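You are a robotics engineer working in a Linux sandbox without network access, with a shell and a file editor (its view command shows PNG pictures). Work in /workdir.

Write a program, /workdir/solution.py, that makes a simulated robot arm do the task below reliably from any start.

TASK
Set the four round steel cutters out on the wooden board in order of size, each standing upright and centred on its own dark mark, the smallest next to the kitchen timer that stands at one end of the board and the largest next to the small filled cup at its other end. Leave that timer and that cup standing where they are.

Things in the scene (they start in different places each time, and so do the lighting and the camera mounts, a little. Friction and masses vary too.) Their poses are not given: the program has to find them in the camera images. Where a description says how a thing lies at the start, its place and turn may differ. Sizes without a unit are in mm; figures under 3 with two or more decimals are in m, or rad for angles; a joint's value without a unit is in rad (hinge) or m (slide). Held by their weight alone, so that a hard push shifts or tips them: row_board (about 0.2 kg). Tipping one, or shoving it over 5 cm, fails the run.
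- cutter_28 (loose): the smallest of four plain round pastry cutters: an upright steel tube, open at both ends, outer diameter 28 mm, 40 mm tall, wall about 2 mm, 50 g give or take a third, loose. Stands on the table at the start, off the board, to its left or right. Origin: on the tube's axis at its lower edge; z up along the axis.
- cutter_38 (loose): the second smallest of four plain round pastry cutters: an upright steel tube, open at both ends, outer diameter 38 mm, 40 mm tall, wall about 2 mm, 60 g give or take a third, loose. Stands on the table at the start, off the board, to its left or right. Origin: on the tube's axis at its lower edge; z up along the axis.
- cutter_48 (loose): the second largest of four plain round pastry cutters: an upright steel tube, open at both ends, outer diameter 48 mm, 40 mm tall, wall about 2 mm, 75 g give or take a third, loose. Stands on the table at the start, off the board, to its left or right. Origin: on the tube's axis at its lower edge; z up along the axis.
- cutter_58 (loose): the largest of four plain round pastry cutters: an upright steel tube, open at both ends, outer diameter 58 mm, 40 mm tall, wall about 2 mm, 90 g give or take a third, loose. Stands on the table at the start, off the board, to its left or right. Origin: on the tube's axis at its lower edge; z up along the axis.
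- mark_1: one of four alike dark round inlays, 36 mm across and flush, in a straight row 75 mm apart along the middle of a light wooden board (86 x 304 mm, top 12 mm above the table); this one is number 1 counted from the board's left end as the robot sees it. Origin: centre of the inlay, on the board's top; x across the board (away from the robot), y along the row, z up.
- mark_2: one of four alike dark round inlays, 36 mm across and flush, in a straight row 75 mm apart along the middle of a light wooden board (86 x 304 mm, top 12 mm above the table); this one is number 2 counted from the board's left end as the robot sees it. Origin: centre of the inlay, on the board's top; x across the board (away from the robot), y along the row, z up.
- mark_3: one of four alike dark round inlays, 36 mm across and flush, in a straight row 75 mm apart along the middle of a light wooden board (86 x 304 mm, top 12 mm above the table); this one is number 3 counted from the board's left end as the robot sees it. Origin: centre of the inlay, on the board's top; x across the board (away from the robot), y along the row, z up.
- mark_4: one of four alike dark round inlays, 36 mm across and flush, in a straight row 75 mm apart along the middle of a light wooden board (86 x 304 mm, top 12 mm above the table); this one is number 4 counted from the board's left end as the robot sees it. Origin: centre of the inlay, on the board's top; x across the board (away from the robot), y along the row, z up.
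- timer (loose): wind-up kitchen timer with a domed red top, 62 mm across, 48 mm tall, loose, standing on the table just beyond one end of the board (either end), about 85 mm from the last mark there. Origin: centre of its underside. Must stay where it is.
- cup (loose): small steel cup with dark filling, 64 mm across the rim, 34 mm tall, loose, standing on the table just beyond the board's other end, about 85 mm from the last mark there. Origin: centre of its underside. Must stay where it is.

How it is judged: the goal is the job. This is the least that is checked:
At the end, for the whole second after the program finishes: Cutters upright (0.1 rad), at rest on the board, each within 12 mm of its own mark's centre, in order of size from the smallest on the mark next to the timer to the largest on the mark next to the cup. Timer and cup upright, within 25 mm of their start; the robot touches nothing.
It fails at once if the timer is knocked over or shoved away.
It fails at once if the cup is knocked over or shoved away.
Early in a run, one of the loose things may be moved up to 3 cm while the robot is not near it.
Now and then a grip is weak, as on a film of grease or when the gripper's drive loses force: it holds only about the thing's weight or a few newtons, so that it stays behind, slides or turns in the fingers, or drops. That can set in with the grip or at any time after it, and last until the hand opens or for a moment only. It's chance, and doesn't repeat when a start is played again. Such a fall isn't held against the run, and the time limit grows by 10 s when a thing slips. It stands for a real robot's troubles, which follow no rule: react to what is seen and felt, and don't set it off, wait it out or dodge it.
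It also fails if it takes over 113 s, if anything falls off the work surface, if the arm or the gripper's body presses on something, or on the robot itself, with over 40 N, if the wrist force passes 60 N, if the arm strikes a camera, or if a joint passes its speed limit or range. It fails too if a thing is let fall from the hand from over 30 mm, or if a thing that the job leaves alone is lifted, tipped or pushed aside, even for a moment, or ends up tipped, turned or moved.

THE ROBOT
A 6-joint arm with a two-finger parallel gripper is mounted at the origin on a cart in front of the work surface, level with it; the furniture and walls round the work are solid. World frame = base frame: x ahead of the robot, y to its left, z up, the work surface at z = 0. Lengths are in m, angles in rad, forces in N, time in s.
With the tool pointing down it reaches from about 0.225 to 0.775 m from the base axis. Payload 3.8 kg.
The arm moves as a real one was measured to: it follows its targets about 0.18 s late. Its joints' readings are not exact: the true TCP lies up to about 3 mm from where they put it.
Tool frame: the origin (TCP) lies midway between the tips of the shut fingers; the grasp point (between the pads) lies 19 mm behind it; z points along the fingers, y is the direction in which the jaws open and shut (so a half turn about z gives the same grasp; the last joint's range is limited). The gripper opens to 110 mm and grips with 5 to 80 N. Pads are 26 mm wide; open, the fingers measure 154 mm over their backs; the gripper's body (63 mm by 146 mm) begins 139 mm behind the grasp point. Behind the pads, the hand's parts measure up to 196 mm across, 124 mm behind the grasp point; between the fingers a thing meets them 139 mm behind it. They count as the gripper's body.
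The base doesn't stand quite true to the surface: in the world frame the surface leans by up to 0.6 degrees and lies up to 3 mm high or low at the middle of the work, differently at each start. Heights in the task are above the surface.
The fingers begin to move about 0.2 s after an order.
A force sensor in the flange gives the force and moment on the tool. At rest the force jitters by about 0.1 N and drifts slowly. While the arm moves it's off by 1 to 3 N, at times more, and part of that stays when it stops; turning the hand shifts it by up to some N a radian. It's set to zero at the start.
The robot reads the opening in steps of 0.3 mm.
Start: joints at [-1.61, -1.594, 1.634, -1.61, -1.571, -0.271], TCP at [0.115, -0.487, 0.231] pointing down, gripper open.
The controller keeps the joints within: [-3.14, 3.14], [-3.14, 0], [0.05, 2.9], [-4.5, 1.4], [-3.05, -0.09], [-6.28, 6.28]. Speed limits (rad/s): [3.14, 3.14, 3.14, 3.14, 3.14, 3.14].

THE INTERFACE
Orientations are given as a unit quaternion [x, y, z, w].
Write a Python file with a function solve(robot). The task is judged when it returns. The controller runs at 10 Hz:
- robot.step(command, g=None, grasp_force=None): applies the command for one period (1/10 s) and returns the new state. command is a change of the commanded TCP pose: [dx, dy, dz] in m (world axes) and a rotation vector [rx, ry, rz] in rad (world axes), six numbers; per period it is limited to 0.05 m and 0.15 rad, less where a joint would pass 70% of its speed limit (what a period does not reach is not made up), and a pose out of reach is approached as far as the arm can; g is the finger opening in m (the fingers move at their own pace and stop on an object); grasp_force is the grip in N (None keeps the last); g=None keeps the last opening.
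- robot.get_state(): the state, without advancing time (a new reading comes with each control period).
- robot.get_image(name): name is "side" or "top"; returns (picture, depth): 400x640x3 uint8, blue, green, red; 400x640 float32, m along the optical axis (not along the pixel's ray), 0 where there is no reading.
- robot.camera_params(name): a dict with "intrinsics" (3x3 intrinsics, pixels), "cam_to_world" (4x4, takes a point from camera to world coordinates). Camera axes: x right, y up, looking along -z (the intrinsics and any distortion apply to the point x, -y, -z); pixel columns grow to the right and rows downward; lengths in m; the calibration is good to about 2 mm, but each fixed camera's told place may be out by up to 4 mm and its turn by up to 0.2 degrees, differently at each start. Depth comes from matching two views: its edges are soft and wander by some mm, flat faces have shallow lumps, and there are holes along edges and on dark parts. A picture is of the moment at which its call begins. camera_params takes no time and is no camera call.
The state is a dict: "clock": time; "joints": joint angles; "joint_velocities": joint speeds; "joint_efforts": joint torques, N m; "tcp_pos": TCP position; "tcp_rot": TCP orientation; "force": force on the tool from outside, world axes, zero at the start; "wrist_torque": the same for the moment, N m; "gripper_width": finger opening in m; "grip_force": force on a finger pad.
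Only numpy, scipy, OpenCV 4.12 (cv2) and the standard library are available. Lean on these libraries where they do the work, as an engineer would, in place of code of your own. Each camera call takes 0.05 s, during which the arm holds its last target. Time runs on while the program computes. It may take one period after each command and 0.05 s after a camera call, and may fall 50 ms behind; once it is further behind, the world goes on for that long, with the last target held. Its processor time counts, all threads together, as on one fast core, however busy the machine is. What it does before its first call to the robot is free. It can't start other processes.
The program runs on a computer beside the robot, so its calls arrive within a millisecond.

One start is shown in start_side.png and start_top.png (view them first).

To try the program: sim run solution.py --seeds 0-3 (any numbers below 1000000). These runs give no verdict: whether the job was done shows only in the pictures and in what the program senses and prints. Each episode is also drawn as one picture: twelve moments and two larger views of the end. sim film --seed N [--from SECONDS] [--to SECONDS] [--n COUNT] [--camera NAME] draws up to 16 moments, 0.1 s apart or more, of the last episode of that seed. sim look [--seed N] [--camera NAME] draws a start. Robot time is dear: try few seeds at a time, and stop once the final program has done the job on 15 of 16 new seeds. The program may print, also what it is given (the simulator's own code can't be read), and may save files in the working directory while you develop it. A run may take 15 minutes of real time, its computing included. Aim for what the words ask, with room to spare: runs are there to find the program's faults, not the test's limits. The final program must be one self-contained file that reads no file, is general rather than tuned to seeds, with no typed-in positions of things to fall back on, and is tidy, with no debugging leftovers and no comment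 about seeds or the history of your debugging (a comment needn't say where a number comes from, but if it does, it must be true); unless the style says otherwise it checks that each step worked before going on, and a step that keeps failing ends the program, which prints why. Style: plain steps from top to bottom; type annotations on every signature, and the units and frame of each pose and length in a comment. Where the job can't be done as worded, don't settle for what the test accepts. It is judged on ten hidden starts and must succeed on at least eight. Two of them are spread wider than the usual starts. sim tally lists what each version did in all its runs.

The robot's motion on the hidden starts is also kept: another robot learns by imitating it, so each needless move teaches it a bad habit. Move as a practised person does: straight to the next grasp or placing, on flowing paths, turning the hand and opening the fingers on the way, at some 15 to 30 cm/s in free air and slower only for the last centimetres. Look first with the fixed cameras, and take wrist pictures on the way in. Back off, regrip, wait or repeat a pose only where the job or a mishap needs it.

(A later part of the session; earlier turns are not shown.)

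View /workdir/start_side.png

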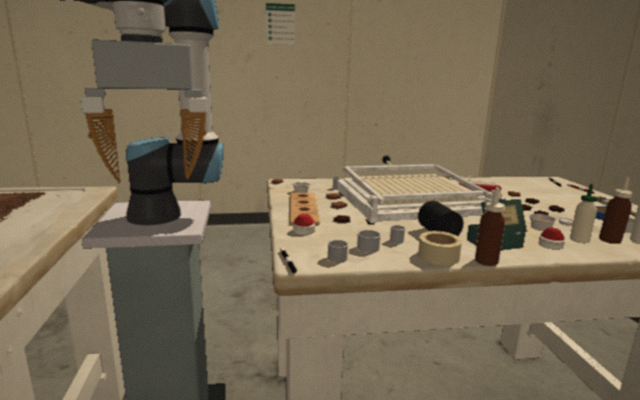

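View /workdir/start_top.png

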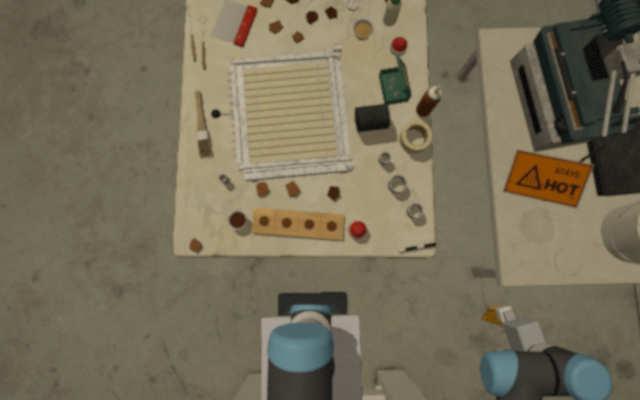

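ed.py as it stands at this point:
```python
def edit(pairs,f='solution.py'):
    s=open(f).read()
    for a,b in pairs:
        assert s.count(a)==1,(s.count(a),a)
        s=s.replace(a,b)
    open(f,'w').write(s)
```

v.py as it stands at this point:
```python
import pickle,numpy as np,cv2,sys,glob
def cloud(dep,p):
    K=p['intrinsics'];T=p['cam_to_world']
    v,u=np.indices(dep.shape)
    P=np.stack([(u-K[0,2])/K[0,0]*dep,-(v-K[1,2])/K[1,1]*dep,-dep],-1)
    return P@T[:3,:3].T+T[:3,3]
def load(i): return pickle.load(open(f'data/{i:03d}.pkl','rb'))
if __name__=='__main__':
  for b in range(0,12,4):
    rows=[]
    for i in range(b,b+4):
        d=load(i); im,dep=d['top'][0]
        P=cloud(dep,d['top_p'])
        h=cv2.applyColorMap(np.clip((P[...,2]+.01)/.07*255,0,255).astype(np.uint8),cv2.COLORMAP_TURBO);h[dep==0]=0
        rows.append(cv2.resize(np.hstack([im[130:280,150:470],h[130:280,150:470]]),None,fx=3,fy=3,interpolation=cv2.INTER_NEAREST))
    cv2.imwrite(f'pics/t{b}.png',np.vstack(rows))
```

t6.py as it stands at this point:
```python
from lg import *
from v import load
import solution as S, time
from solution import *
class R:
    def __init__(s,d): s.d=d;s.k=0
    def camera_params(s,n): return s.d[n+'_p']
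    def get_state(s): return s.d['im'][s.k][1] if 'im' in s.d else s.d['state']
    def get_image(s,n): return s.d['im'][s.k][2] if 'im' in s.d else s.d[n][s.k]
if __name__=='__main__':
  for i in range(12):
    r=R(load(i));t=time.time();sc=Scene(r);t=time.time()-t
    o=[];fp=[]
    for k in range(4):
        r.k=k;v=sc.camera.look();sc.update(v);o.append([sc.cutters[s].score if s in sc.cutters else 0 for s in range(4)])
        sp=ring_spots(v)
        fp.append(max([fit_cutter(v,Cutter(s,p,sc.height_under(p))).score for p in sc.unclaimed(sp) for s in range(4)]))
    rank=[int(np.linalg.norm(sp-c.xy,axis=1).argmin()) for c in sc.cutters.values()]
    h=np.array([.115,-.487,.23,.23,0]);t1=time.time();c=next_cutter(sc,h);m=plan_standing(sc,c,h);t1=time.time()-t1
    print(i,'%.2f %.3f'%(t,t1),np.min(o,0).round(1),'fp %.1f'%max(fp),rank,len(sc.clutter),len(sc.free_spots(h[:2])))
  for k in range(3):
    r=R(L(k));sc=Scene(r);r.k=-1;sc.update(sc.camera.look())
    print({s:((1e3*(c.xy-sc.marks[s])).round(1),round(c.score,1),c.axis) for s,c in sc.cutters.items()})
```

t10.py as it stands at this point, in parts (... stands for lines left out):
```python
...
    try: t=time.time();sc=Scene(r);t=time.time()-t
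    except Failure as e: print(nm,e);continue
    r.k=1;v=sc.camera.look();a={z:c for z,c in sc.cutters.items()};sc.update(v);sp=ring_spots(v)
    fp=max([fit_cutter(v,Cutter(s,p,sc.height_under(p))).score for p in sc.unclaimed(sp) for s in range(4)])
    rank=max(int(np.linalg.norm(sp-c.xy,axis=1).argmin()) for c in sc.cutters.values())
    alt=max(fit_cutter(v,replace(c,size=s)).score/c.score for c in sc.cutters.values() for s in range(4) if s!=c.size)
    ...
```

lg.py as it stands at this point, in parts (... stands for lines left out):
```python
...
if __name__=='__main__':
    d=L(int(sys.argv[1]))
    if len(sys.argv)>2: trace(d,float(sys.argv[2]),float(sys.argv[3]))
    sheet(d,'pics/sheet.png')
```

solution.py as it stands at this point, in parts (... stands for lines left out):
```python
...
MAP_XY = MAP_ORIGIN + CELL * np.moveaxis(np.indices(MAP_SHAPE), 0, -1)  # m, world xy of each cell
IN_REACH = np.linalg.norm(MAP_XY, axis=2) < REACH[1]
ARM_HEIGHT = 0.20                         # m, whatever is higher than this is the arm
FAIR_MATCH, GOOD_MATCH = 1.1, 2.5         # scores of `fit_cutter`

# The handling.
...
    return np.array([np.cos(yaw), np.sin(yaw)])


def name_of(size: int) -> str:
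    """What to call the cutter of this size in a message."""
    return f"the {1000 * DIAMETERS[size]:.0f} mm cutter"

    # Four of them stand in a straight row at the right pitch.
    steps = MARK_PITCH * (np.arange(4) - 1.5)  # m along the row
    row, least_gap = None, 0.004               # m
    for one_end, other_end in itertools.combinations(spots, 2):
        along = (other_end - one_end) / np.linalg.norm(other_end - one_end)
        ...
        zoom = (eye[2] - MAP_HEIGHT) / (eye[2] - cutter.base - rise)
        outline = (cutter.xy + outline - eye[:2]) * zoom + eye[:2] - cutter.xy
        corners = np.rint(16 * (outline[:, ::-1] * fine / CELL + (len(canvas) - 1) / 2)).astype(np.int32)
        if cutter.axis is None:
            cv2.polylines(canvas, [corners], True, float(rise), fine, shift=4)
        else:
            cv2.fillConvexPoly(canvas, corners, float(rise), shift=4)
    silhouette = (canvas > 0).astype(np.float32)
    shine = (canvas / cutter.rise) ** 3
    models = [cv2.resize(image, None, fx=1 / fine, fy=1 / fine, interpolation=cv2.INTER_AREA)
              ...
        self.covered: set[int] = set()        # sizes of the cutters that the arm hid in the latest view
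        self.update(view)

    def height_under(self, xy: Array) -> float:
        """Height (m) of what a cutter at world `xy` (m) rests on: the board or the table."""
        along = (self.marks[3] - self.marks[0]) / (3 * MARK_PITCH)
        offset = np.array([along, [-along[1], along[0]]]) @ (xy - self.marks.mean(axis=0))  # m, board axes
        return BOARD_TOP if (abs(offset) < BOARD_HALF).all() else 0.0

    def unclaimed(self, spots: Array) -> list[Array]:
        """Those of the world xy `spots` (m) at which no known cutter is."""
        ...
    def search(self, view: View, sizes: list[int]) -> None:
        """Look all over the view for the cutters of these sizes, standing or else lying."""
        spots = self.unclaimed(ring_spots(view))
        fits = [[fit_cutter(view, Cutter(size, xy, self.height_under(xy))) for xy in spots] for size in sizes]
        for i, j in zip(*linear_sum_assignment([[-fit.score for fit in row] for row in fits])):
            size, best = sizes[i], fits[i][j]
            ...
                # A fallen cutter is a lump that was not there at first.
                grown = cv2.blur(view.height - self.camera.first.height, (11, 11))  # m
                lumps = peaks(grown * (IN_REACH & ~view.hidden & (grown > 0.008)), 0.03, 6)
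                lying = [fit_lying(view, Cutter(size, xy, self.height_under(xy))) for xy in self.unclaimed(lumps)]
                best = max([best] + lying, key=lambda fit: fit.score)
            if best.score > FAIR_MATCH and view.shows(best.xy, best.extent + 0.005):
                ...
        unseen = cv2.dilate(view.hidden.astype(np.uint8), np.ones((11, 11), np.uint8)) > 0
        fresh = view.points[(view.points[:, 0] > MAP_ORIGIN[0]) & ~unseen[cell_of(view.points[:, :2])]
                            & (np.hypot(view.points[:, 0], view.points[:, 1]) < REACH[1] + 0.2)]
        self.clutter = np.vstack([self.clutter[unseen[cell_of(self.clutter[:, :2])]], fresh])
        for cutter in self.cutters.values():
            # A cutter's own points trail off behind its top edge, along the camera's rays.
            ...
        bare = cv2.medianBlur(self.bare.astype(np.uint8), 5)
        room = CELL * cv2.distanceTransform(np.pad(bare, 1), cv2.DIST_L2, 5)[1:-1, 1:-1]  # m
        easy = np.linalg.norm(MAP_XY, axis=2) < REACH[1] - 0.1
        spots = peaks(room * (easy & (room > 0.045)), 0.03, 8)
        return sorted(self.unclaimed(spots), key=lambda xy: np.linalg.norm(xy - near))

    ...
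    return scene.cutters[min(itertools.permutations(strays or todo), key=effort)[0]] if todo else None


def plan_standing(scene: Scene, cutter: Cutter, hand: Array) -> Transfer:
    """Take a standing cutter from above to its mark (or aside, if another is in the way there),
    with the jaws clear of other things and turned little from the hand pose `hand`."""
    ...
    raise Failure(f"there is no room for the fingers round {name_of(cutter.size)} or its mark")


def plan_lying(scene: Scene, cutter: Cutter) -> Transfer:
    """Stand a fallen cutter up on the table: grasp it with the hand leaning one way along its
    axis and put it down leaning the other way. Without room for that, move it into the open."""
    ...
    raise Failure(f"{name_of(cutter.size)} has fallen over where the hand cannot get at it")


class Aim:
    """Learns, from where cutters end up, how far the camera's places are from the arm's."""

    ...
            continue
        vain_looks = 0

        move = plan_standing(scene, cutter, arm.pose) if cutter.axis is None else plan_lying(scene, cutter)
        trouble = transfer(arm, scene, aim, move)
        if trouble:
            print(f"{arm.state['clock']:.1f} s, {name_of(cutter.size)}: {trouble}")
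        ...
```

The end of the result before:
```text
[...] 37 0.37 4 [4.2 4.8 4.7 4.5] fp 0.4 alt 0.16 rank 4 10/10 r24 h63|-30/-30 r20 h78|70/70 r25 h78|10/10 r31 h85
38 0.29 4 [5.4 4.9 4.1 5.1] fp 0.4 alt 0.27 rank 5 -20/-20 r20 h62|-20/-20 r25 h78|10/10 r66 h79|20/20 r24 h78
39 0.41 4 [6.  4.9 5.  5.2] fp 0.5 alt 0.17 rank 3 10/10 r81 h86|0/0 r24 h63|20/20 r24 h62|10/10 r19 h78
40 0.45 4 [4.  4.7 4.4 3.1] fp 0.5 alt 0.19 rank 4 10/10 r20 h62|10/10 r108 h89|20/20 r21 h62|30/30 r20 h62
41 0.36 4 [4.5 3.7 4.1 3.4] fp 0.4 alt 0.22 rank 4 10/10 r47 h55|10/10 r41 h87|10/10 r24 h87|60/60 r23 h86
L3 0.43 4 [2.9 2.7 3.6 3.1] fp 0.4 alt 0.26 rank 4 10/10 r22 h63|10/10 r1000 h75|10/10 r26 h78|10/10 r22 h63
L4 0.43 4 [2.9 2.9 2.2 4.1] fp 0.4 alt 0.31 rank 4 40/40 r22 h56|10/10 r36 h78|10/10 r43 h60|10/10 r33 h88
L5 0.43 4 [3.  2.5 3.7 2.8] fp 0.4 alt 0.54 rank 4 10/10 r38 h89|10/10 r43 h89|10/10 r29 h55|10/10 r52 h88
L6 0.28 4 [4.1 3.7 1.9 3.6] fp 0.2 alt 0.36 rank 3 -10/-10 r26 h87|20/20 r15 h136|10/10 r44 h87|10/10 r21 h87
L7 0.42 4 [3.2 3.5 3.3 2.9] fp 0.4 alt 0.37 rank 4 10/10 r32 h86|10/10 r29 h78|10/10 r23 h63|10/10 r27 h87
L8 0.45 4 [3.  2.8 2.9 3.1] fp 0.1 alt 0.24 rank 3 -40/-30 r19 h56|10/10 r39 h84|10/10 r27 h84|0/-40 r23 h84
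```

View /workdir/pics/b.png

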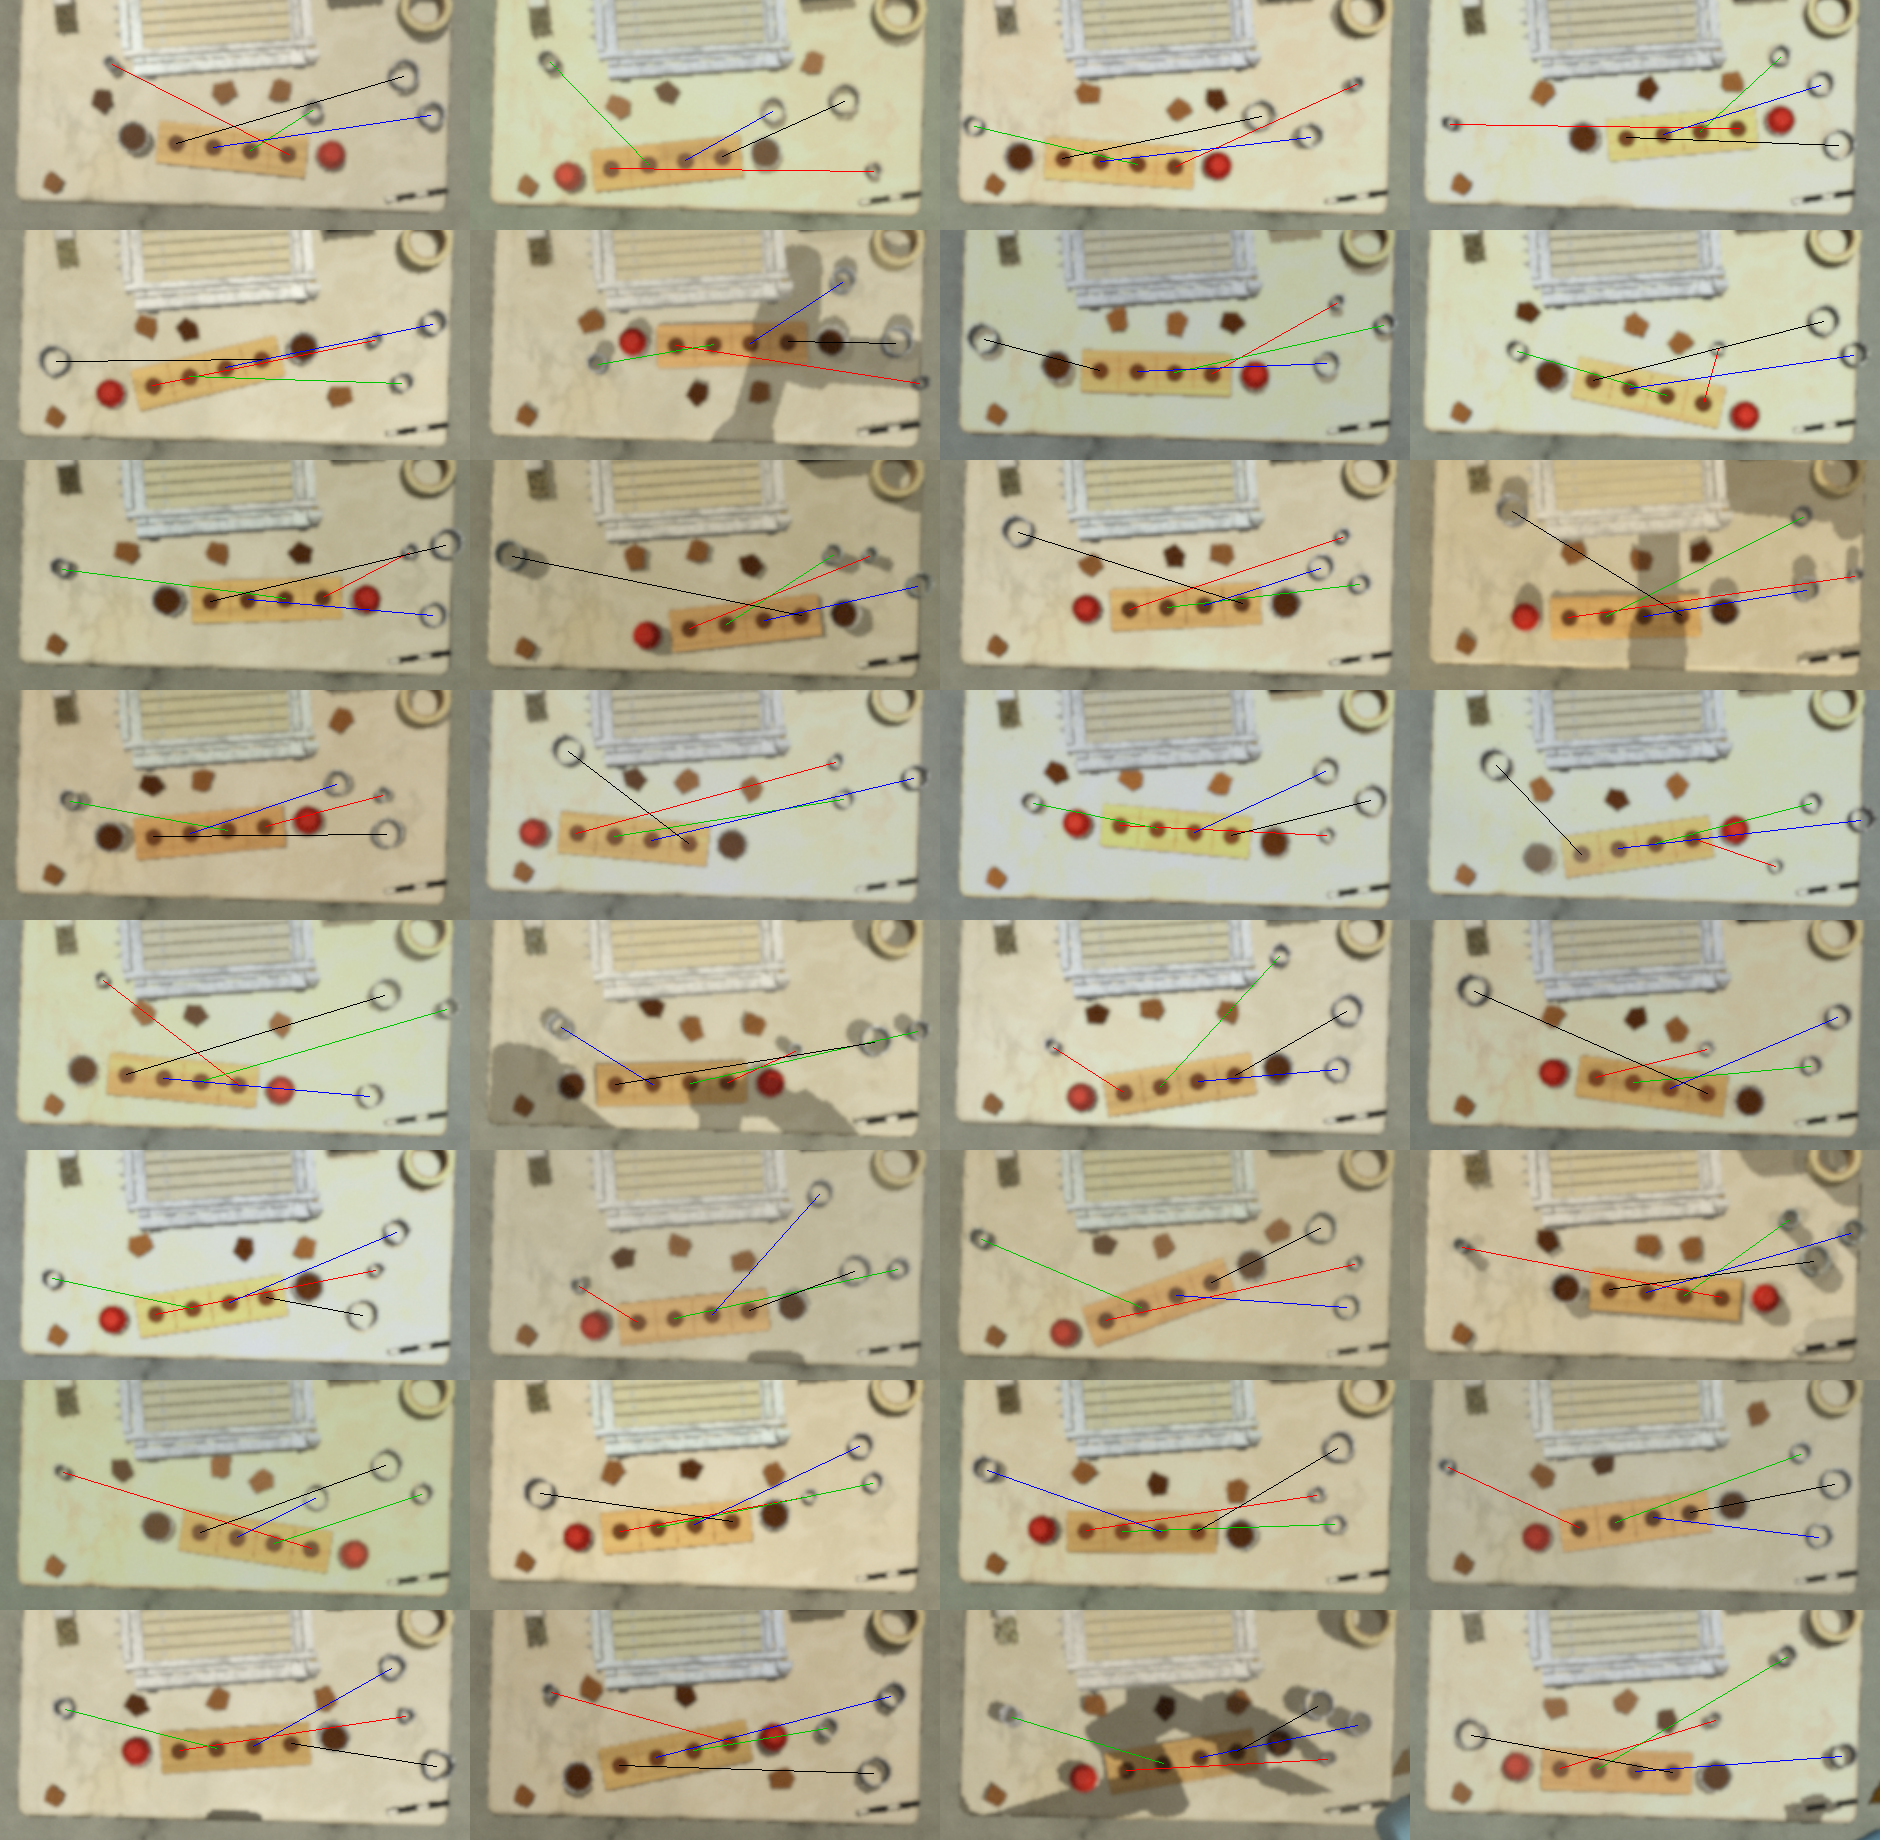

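```bash
cd /workdir; python3 - <<'E'
from ed import edit
s=open('solution.py').read()
a=s.index("def plan_lying");b=s.index("class Aim:")
edit([(s[a:b],'''def plan_standing_up(scene: Scene, cutter: Cutter) -> Transfer | None:
    """Stand a fallen cutter up on the table, if there is room: grasp it with the hand leaning one
    way along its axis and put it down leaning the other way."""
    width = DIAMETERS[cutter.size]
    opening = width + 2 * FINGER_GAP
    obstacles = scene.obstacles(but=cutter.size)
    spots = scene.free_spots(cutter.xy)
    centre = np.array([*cutter.xy, cutter.base + width / 2])  # m, world xy and height
    yaw = cutter.axis % np.pi - np.pi / 2
    for tilt in np.radians([45, -45, 30, -30]):
        tip = max(width / 2 - 0.008, 0.007 + PAD_HALF * abs(np.sin(tilt)))  # m, above what the cutter rests on
        pick = np.array([*cutter.xy, cutter.base + tip, yaw, tilt])
        if not within_reach(pick, pick) or clearance(pick, opening, obstacles, cutter.base) < 0.006:
            continue
        to_tcp = orientation(pick).inv().apply(pick[:3] - centre)  # m, tool frame, from the cutter's centre
        for turn, spot in itertools.product(np.radians([0, 30, -30, 60, -60, 90, -90, 135, -135, 180]), spots):
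            place = np.array([*spot, CUTTER_HEIGHT / 2, yaw + turn, tilt - np.copysign(np.pi / 2, tilt)])
            place[:3] += orientation(place).apply(to_tcp)
            if within_reach(pick, place) and clearance(place, opening, obstacles, 0.0) > 0.015:
                return Transfer(cutter, Cutter(cutter.size, spot, 0.0), pick, place, width, opening)
    return None


def plan_moving_out(scene: Scene, cutter: Cutter) -> Transfer:
    """Take a fallen cutter from above, by its round side or by its ends, and lay it where it
    can be stood up."""
    diameter = DIAMETERS[cutter.size]
    obstacles = scene.obstacles(but=cutter.size)
    tip = max(diameter / 2 - 0.012, 0.007)  # m, above what the cutter rests on
    grasps = ((np.pi / 2, diameter), (0.0, CUTTER_HEIGHT))  # rad from the cutter's axis to the jaws, m between them
    for gap, (turn, width) in itertools.product((FINGER_GAP, FINGER_GAP / 2), grasps):
        pick = np.array([*cutter.xy, cutter.base + tip, nearest_half_turn(cutter.axis + turn), 0.0])
        if clearance(pick, width + 2 * gap, obstacles, cutter.base) < 0.003:
            continue
        for spot in scene.free_spots(cutter.xy):
            # With its axis square to the line from the base, the hand can lean along it either way.
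            result = Cutter(cutter.size, spot, 0.0, np.arctan2(spot[1], spot[0]) + np.pi / 2)
            place = np.array([*spot, tip, nearest_half_turn(result.axis + turn), 0.0])
            if clearance(place, width + 2 * gap, obstacles, 0.0) > 0.006 and plan_standing_up(scene, result):
                return Transfer(cutter, result, pick, place, width, width + 2 * gap)
    raise Failure(f"{name_of(cutter.size)} has fallen over where the hand cannot get at it")


'''),
("    yaw = cutter.axis % np.pi - np.pi / 2\n","    yaw = nearest_half_turn(cutter.axis + np.pi / 2)\n"),
("def name_of(",'''def nearest_half_turn(yaw: float) -> float:
    """The yaw (rad) of the same line that is nearest to world x."""
    return (yaw + np.pi / 2) % np.pi - np.pi / 2


def name_of('''),
("""        move = plan_standing(scene, cutter, arm.pose) if cutter.axis is None else plan_lying(scene, cutter)
""","""        if cutter.axis is None:
            move = plan_setting(scene, cutter, arm.pose)
        else:
            move = plan_standing_up(scene, cutter) or plan_moving_out(scene, cutter)
"""),
("def plan_standing(","def plan_setting("),
("""    def height_under(self, xy: Array) -> float:
        \"\"\"Height (m) of what a cutter at world `xy` (m) rests on: the board or the table.\"\"\"
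        along = (self.marks[3] - self.marks[0]) / (3 * MARK_PITCH)
        offset = np.array([along, [-along[1], along[0]]]) @ (xy - self.marks.mean(axis=0))  # m, board axes
        return BOARD_TOP if (abs(offset) < BOARD_HALF).all() else 0.0
""","""    def on_board(self, xy: Array) -> Array:
        \"\"\"Whether world points `xy` (m) are over the board.\"\"\"
        along = (self.marks[3] - self.marks[0]) / (3 * MARK_PITCH)
        offset = (xy - self.marks.mean(axis=0)) @ np.array([along, [-along[1], along[0]]]).T  # m, board axes
        return (abs(offset) < BOARD_HALF).all(axis=-1)

    def guess_at(self, size: int, xy: Array) -> Cutter:
        \"\"\"A cutter standing at world `xy` (m), on the board or on the table.\"\"\"
        return Cutter(size, xy, BOARD_TOP if self.on_board(xy) else 0.0)
"""),
("fit_cutter(view, Cutter(size, xy, self.height_under(xy)))","fit_cutter(view, self.guess_at(size, xy))"),
("fit_lying(view, Cutter(size, xy, self.height_under(xy)))","fit_lying(view, self.guess_at(size, xy))"),
("        self.clutter = np.vstack([self.clutter[unseen","        fresh[self.on_board(fresh[:, :2]) & (fresh[:, 2] < 2 * BOARD_TOP), 2] = BOARD_TOP  # lumps of the depth\n        self.clutter = np.vstack([self.clutter[unseen"),
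("spots = peaks(room * (easy & (room > 0.045)), 0.03, 8)","spots = peaks(cv2.GaussianBlur(room * (easy & (room > 0.045)), (0, 0), 2), 0.03, 8)"),
("None, 0.004               # m","None, 0.006               # m"),
("GOOD_MATCH = 1.1","GOOD_MATCH = 0.9"),
])
E
sed -i 's/sc.height_under(p))/sc.guess_at(s,p).base)/; s/plan_standing(/plan_setting(/' t10.py; python3 t10.py | grep -e '!' -e room -e cannot
cat > t11.py <<'E'
from lg import *
from v import load
from solution import *
from t6 import R
o=[]
for i in range(42):
    sc=Scene(R(load(i)));v=sc.camera.first;v2=replace(v);v2.darkness=3*np.log(v.colour[...,2]/v.colour[...,1]);m=find_marks(v2)
    o.append(None if m is None else round(1e3*np.linalg.norm(m-sc.marks,axis=1).max(),1))
print(o)
E
python3 t11.py
python3 - <<'E'
from ed import edit
edit([("""            try: m=plan_lying(scene,Cutter(size,spot,0.0,np.radians(axis)))
            except Failure: continue
            finally: del scene.free_spots
            if m.result.axis is None: done=True;break
""","""            m=plan_standing_up(scene,Cutter(size,spot,0.0,np.radians(axis)));del scene.free_spots
            if m: done=True;break
"""),
("    for size,axis in LAY:\n","    c=next_cutter(scene,arm.pose);transfer(arm,scene,aim,plan_setting(scene,c,arm.pose));back_off(arm,scene)\n    for size,axis in zip([z for z in range(4) if z!=c.size],LAY):\n")],'lay.txt')
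E
(cat solution.py lay.txt; echo "LAY=[80,120,60]"; cat wrap.txt) > devlay.py; sim run devlay.py --seeds 3
```

```text
[np.float64(0.4), np.float64(0.3), np.float64(0.2), np.float64(0.3), np.float64(0.3), np.float64(0.4), np.float64(0.9), np.float64(0.2), np.float64(1.7), np.float64(0.5), np.float64(0.2), np.float64(0.1), np.float64(0.4), np.float64(0.5), np.float64(1.5), np.float64(0.2), np.float64(0.2), np.float64(0.5), np.float64(1.0), np.float64(0.8), np.float64(0.2), np.float64(0.4), np.float64(0.3), np.float64(0.7), np.float64(0.2), np.float64(0.4), np.float64(0.5), np.float64(1.0), np.float64(1.3), np.float64(1.7), np.float64(0.2), np.float64(0.2), np.float64(1.0), np.float64(0.3), None, np.float64(0.4), np.float64(0.4), np.float64(0.6), np.float64(0.2), np.float64(0.2), np.float64(0.2), np.float64(0.2)]
seed 3: stopped at 122.99 s: the program stopped with an error, or used up its computing time (122.99 s, 8.94 s of it while the program computed)
  peaks (forces smoothed over 0.04 s; joint_speed as a share of its limit): {'wrist_N': 12.21, 'joint_speed': 0.58}
  printed:
    Traceback (most recent call last):
      File "/workdir/devlay.py", line 920, in solve
        _pk.dump(dict(log=r.log,im=r.im,top_p=robot.camera_params('top'),side_p=robot.camera_params('side')),open(f'/workdir/logs/{k:03d}.pkl','wb'))
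        ~~~~~~~~^^^^^^^^^^^^^^^^^^^^^^^^^^^^^^^^^^^^^^^^^^^^^^^^^^^^^^^^^^^^^^^^^^^^^^^^^^^^^^^^^^^^^^^^^^^^^^^^^^^^^^^^^^^^^^^^^^^^^^^^^^^^^^^^^^^^^
    OSError: [Errno 27] File too large
    lay 1 [ 0.628 -0.224] 80 None
      seen Cutter(size=1, xy=array([ 0.62647891, -0.22508466]), base=0.0, axis=None, score=0.9039714932441711)
    lay 2 [ 0.426 -0.358] 120 None
      seen Cutter(size=2, xy=array([ 0.43215934, -0.36010624]), base=0.0, axis=np.float64(2.0943951023931953), score=4.960529327392578)
    lay 3 [0.464 0.298] 60 None
      seen None
    36.9 Cutter(size=1, xy=array([0.47150131, 0.29436889]), base=0.0, axis=np.float64(2.617993877991494), score=2.7287559509277344) [0.472 0.294 0.016 1.047 0.785] [ 0.396  0.257  0.02   1.047 -0.785]
    47.3 Cutter(size=1, xy=array([0.39515526, 0.25913616]), base=0.0, axis=np.float64(2.5307274153917776), score=2.3026270866394043) [0.395 0.259 0.016 0.96  0.785] [ 0.536  0.312  0.02   0.96  -0.785]
    56.3 Cutter(size=1, xy=array([0.53818194, 0.31222742]), base=0.0, axis=np.float64(2.443460952792061), score=2.7888307571411133) [ 0.538  0.312  0.016  0.873 -0.785] [0.466 0.372 0.02  0.873 0.785]
    65.2 Cutter(size=1, xy=array([0.47201006, 0.36844787]), base=0.0, axis=np.float64(2.356194490192345), score=2.5605618953704834) [0.472 0.368 0.016 0.785 0.785] [ 0.428  0.276  0.02   0.785 -0.785]
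    73.9 Cutter(size=1, xy=array([0.42839437, 0.28098781]), base=0.0, axis=np.float64(2.1816615649929116), score=2.463958501815796) [0.428 0.281 0.016 0.611 0.785] [ 0.498  0.21   0.02   0.611 -0.785]
    80.3 s, the 38 mm cutter: it slipped out of the fingers
    82.5 Cutter(size=2, xy=array([ 0.43288079, -0.35975385]), base=0.0, axis=np.float64(2.0943951023931953), score=5.000715255737305) [ 0.433 -0.36   0.016  0.524 -0.785] [ 0.404 -0.249  0.02   0.524  0.785]
    93.3 Cutter(size=3, xy=array([ 0.62291468, -0.22423219]), base=0.0, axis=np.float64(2.8797932657906435), score=3.6397743225097656) [ 0.623 -0.224  0.017 -0.262  0.   ] [ 0.55  -0.324  0.017  1.038  0.   ]
    101.5 Cutter(size=2, xy=array([ 0.40604967, -0.25494808]), base=0.0, axis=None, score=4.27585506439209) [ 0.406 -0.255  0.011  1.222  0.   ] [0.445 0.019 0.023 1.222 0.   ]
    106.8 Cutter(size=1, xy=array([ 0.54099192, -0.32370531]), base=0.0, axis=None, score=1.1148216724395752) [ 0.541 -0.324  0.011  1.571  0.   ] [ 0.461 -0.054  0.023  0.873  0.   ]
    115.0 Cutter(size=1, xy=array([ 0.46619146, -0.06125552]), base=0.012, axis=np.float64(2.0943951023931953), score=5.324528694152832) [ 0.466 -0.061  0.026  0.524  0.524] [ 0.511  0.303  0.02   0.524 -1.047]
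    Stopped: the 38 mm cutter is not seen on its mark after 7 tries.
    log 10
seed 3 drawn, picture: /workdir/pics/film_56_3.png
1 run
```

View /workdir/pics/film_56_3.png

```bash
cd /workdir; ls -la logs/010.pkl; cat > rec.py <<'E'
import pickle,io,numpy as np
raw=open('logs/010.pkl','rb').read()
u=pickle._Unpickler(io.BytesIO(raw))
try: u.load()
except Exception as e: print(repr(e))
ims=[];log=None
for v in u.memo.values():
    if isinstance(v,tuple) and len(v)==3 and isinstance(v[0],str) and v[0]=='top': ims.append(v)
    if isinstance(v,list) and len(v)>300: log=v
p=pickle.load(open('data/003.pkl','rb'))
print(len(ims),[round(i[1]['clock'],1) for i in ims])
pickle.dump(dict(log=log,im=ims,top_p=p['top_p'],side_p=p['side_p']),open('logs/010.pkl','wb'))
E
python3 rec.py; python3 -c "
from lg import *
d=L(10);d['im']=d['im'][5:20];sheet(d,'pics/sheet.png')"
```

View /workdir/pics/sheet.png

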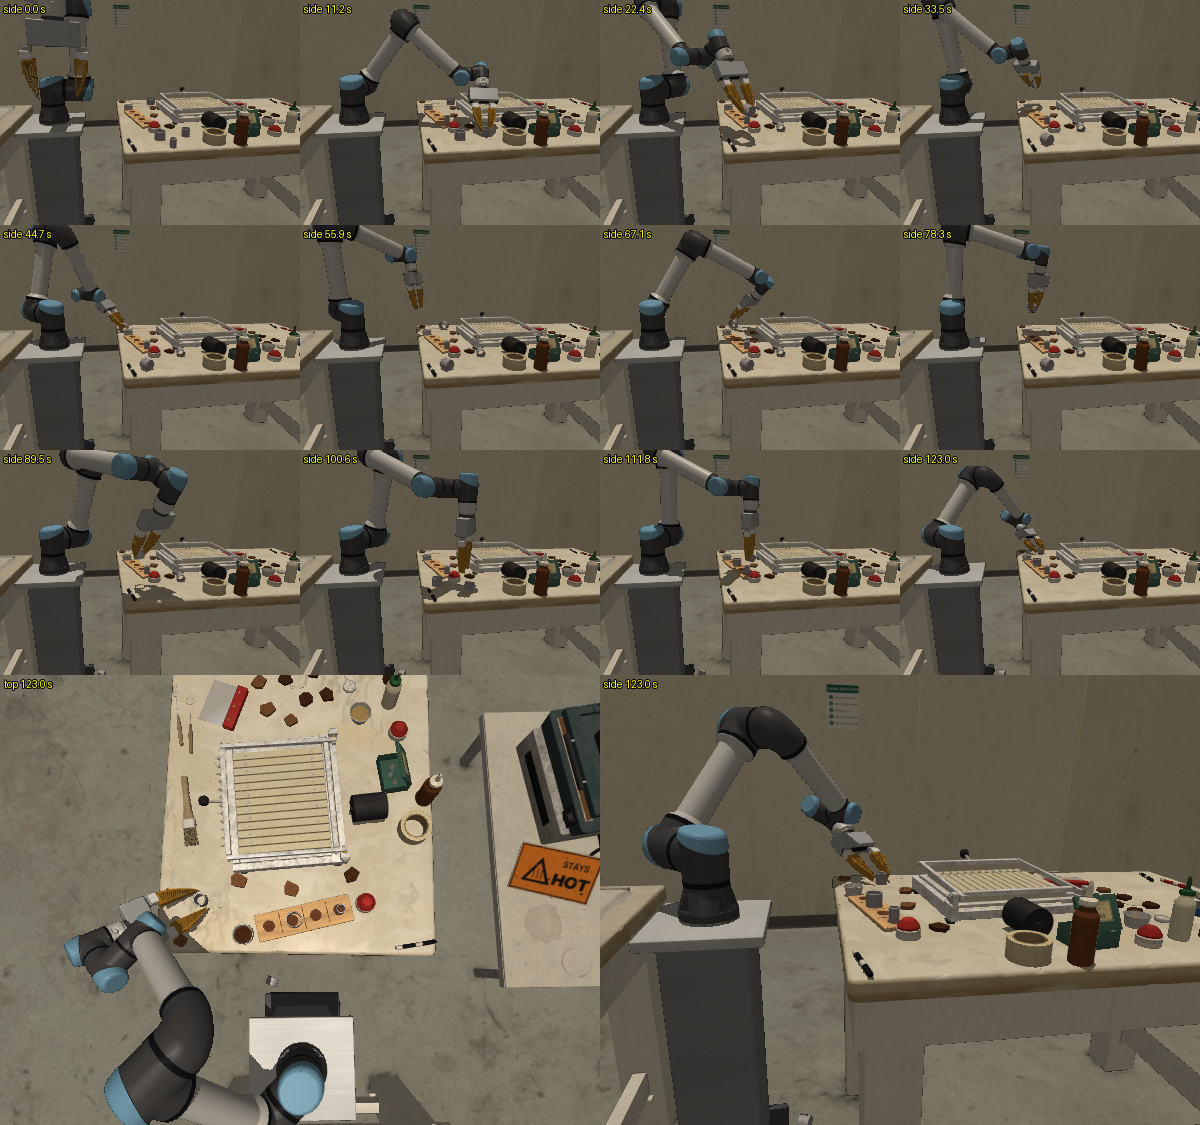

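```text
-rw-r--r-- 1 agent agent 67108864 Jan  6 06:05 logs/010.pkl
EOFError()
37 [0.0, 1.7, 3.0, 5.5, 7.5, 8.7, 10.8, 14.7, 17.2, 19.6, 23.6, 25.9, 28.4, 30.3, 34.6, 36.9, 38.3, 40.7, 44.9, 47.3, 49.7, 53.8, 56.3, 57.1, 58.9, 62.8, 65.2, 67.6, 71.7, 73.9, 76.4, 82.5, 84.3, 86.6, 90.8, 93.3, 94.6]
```

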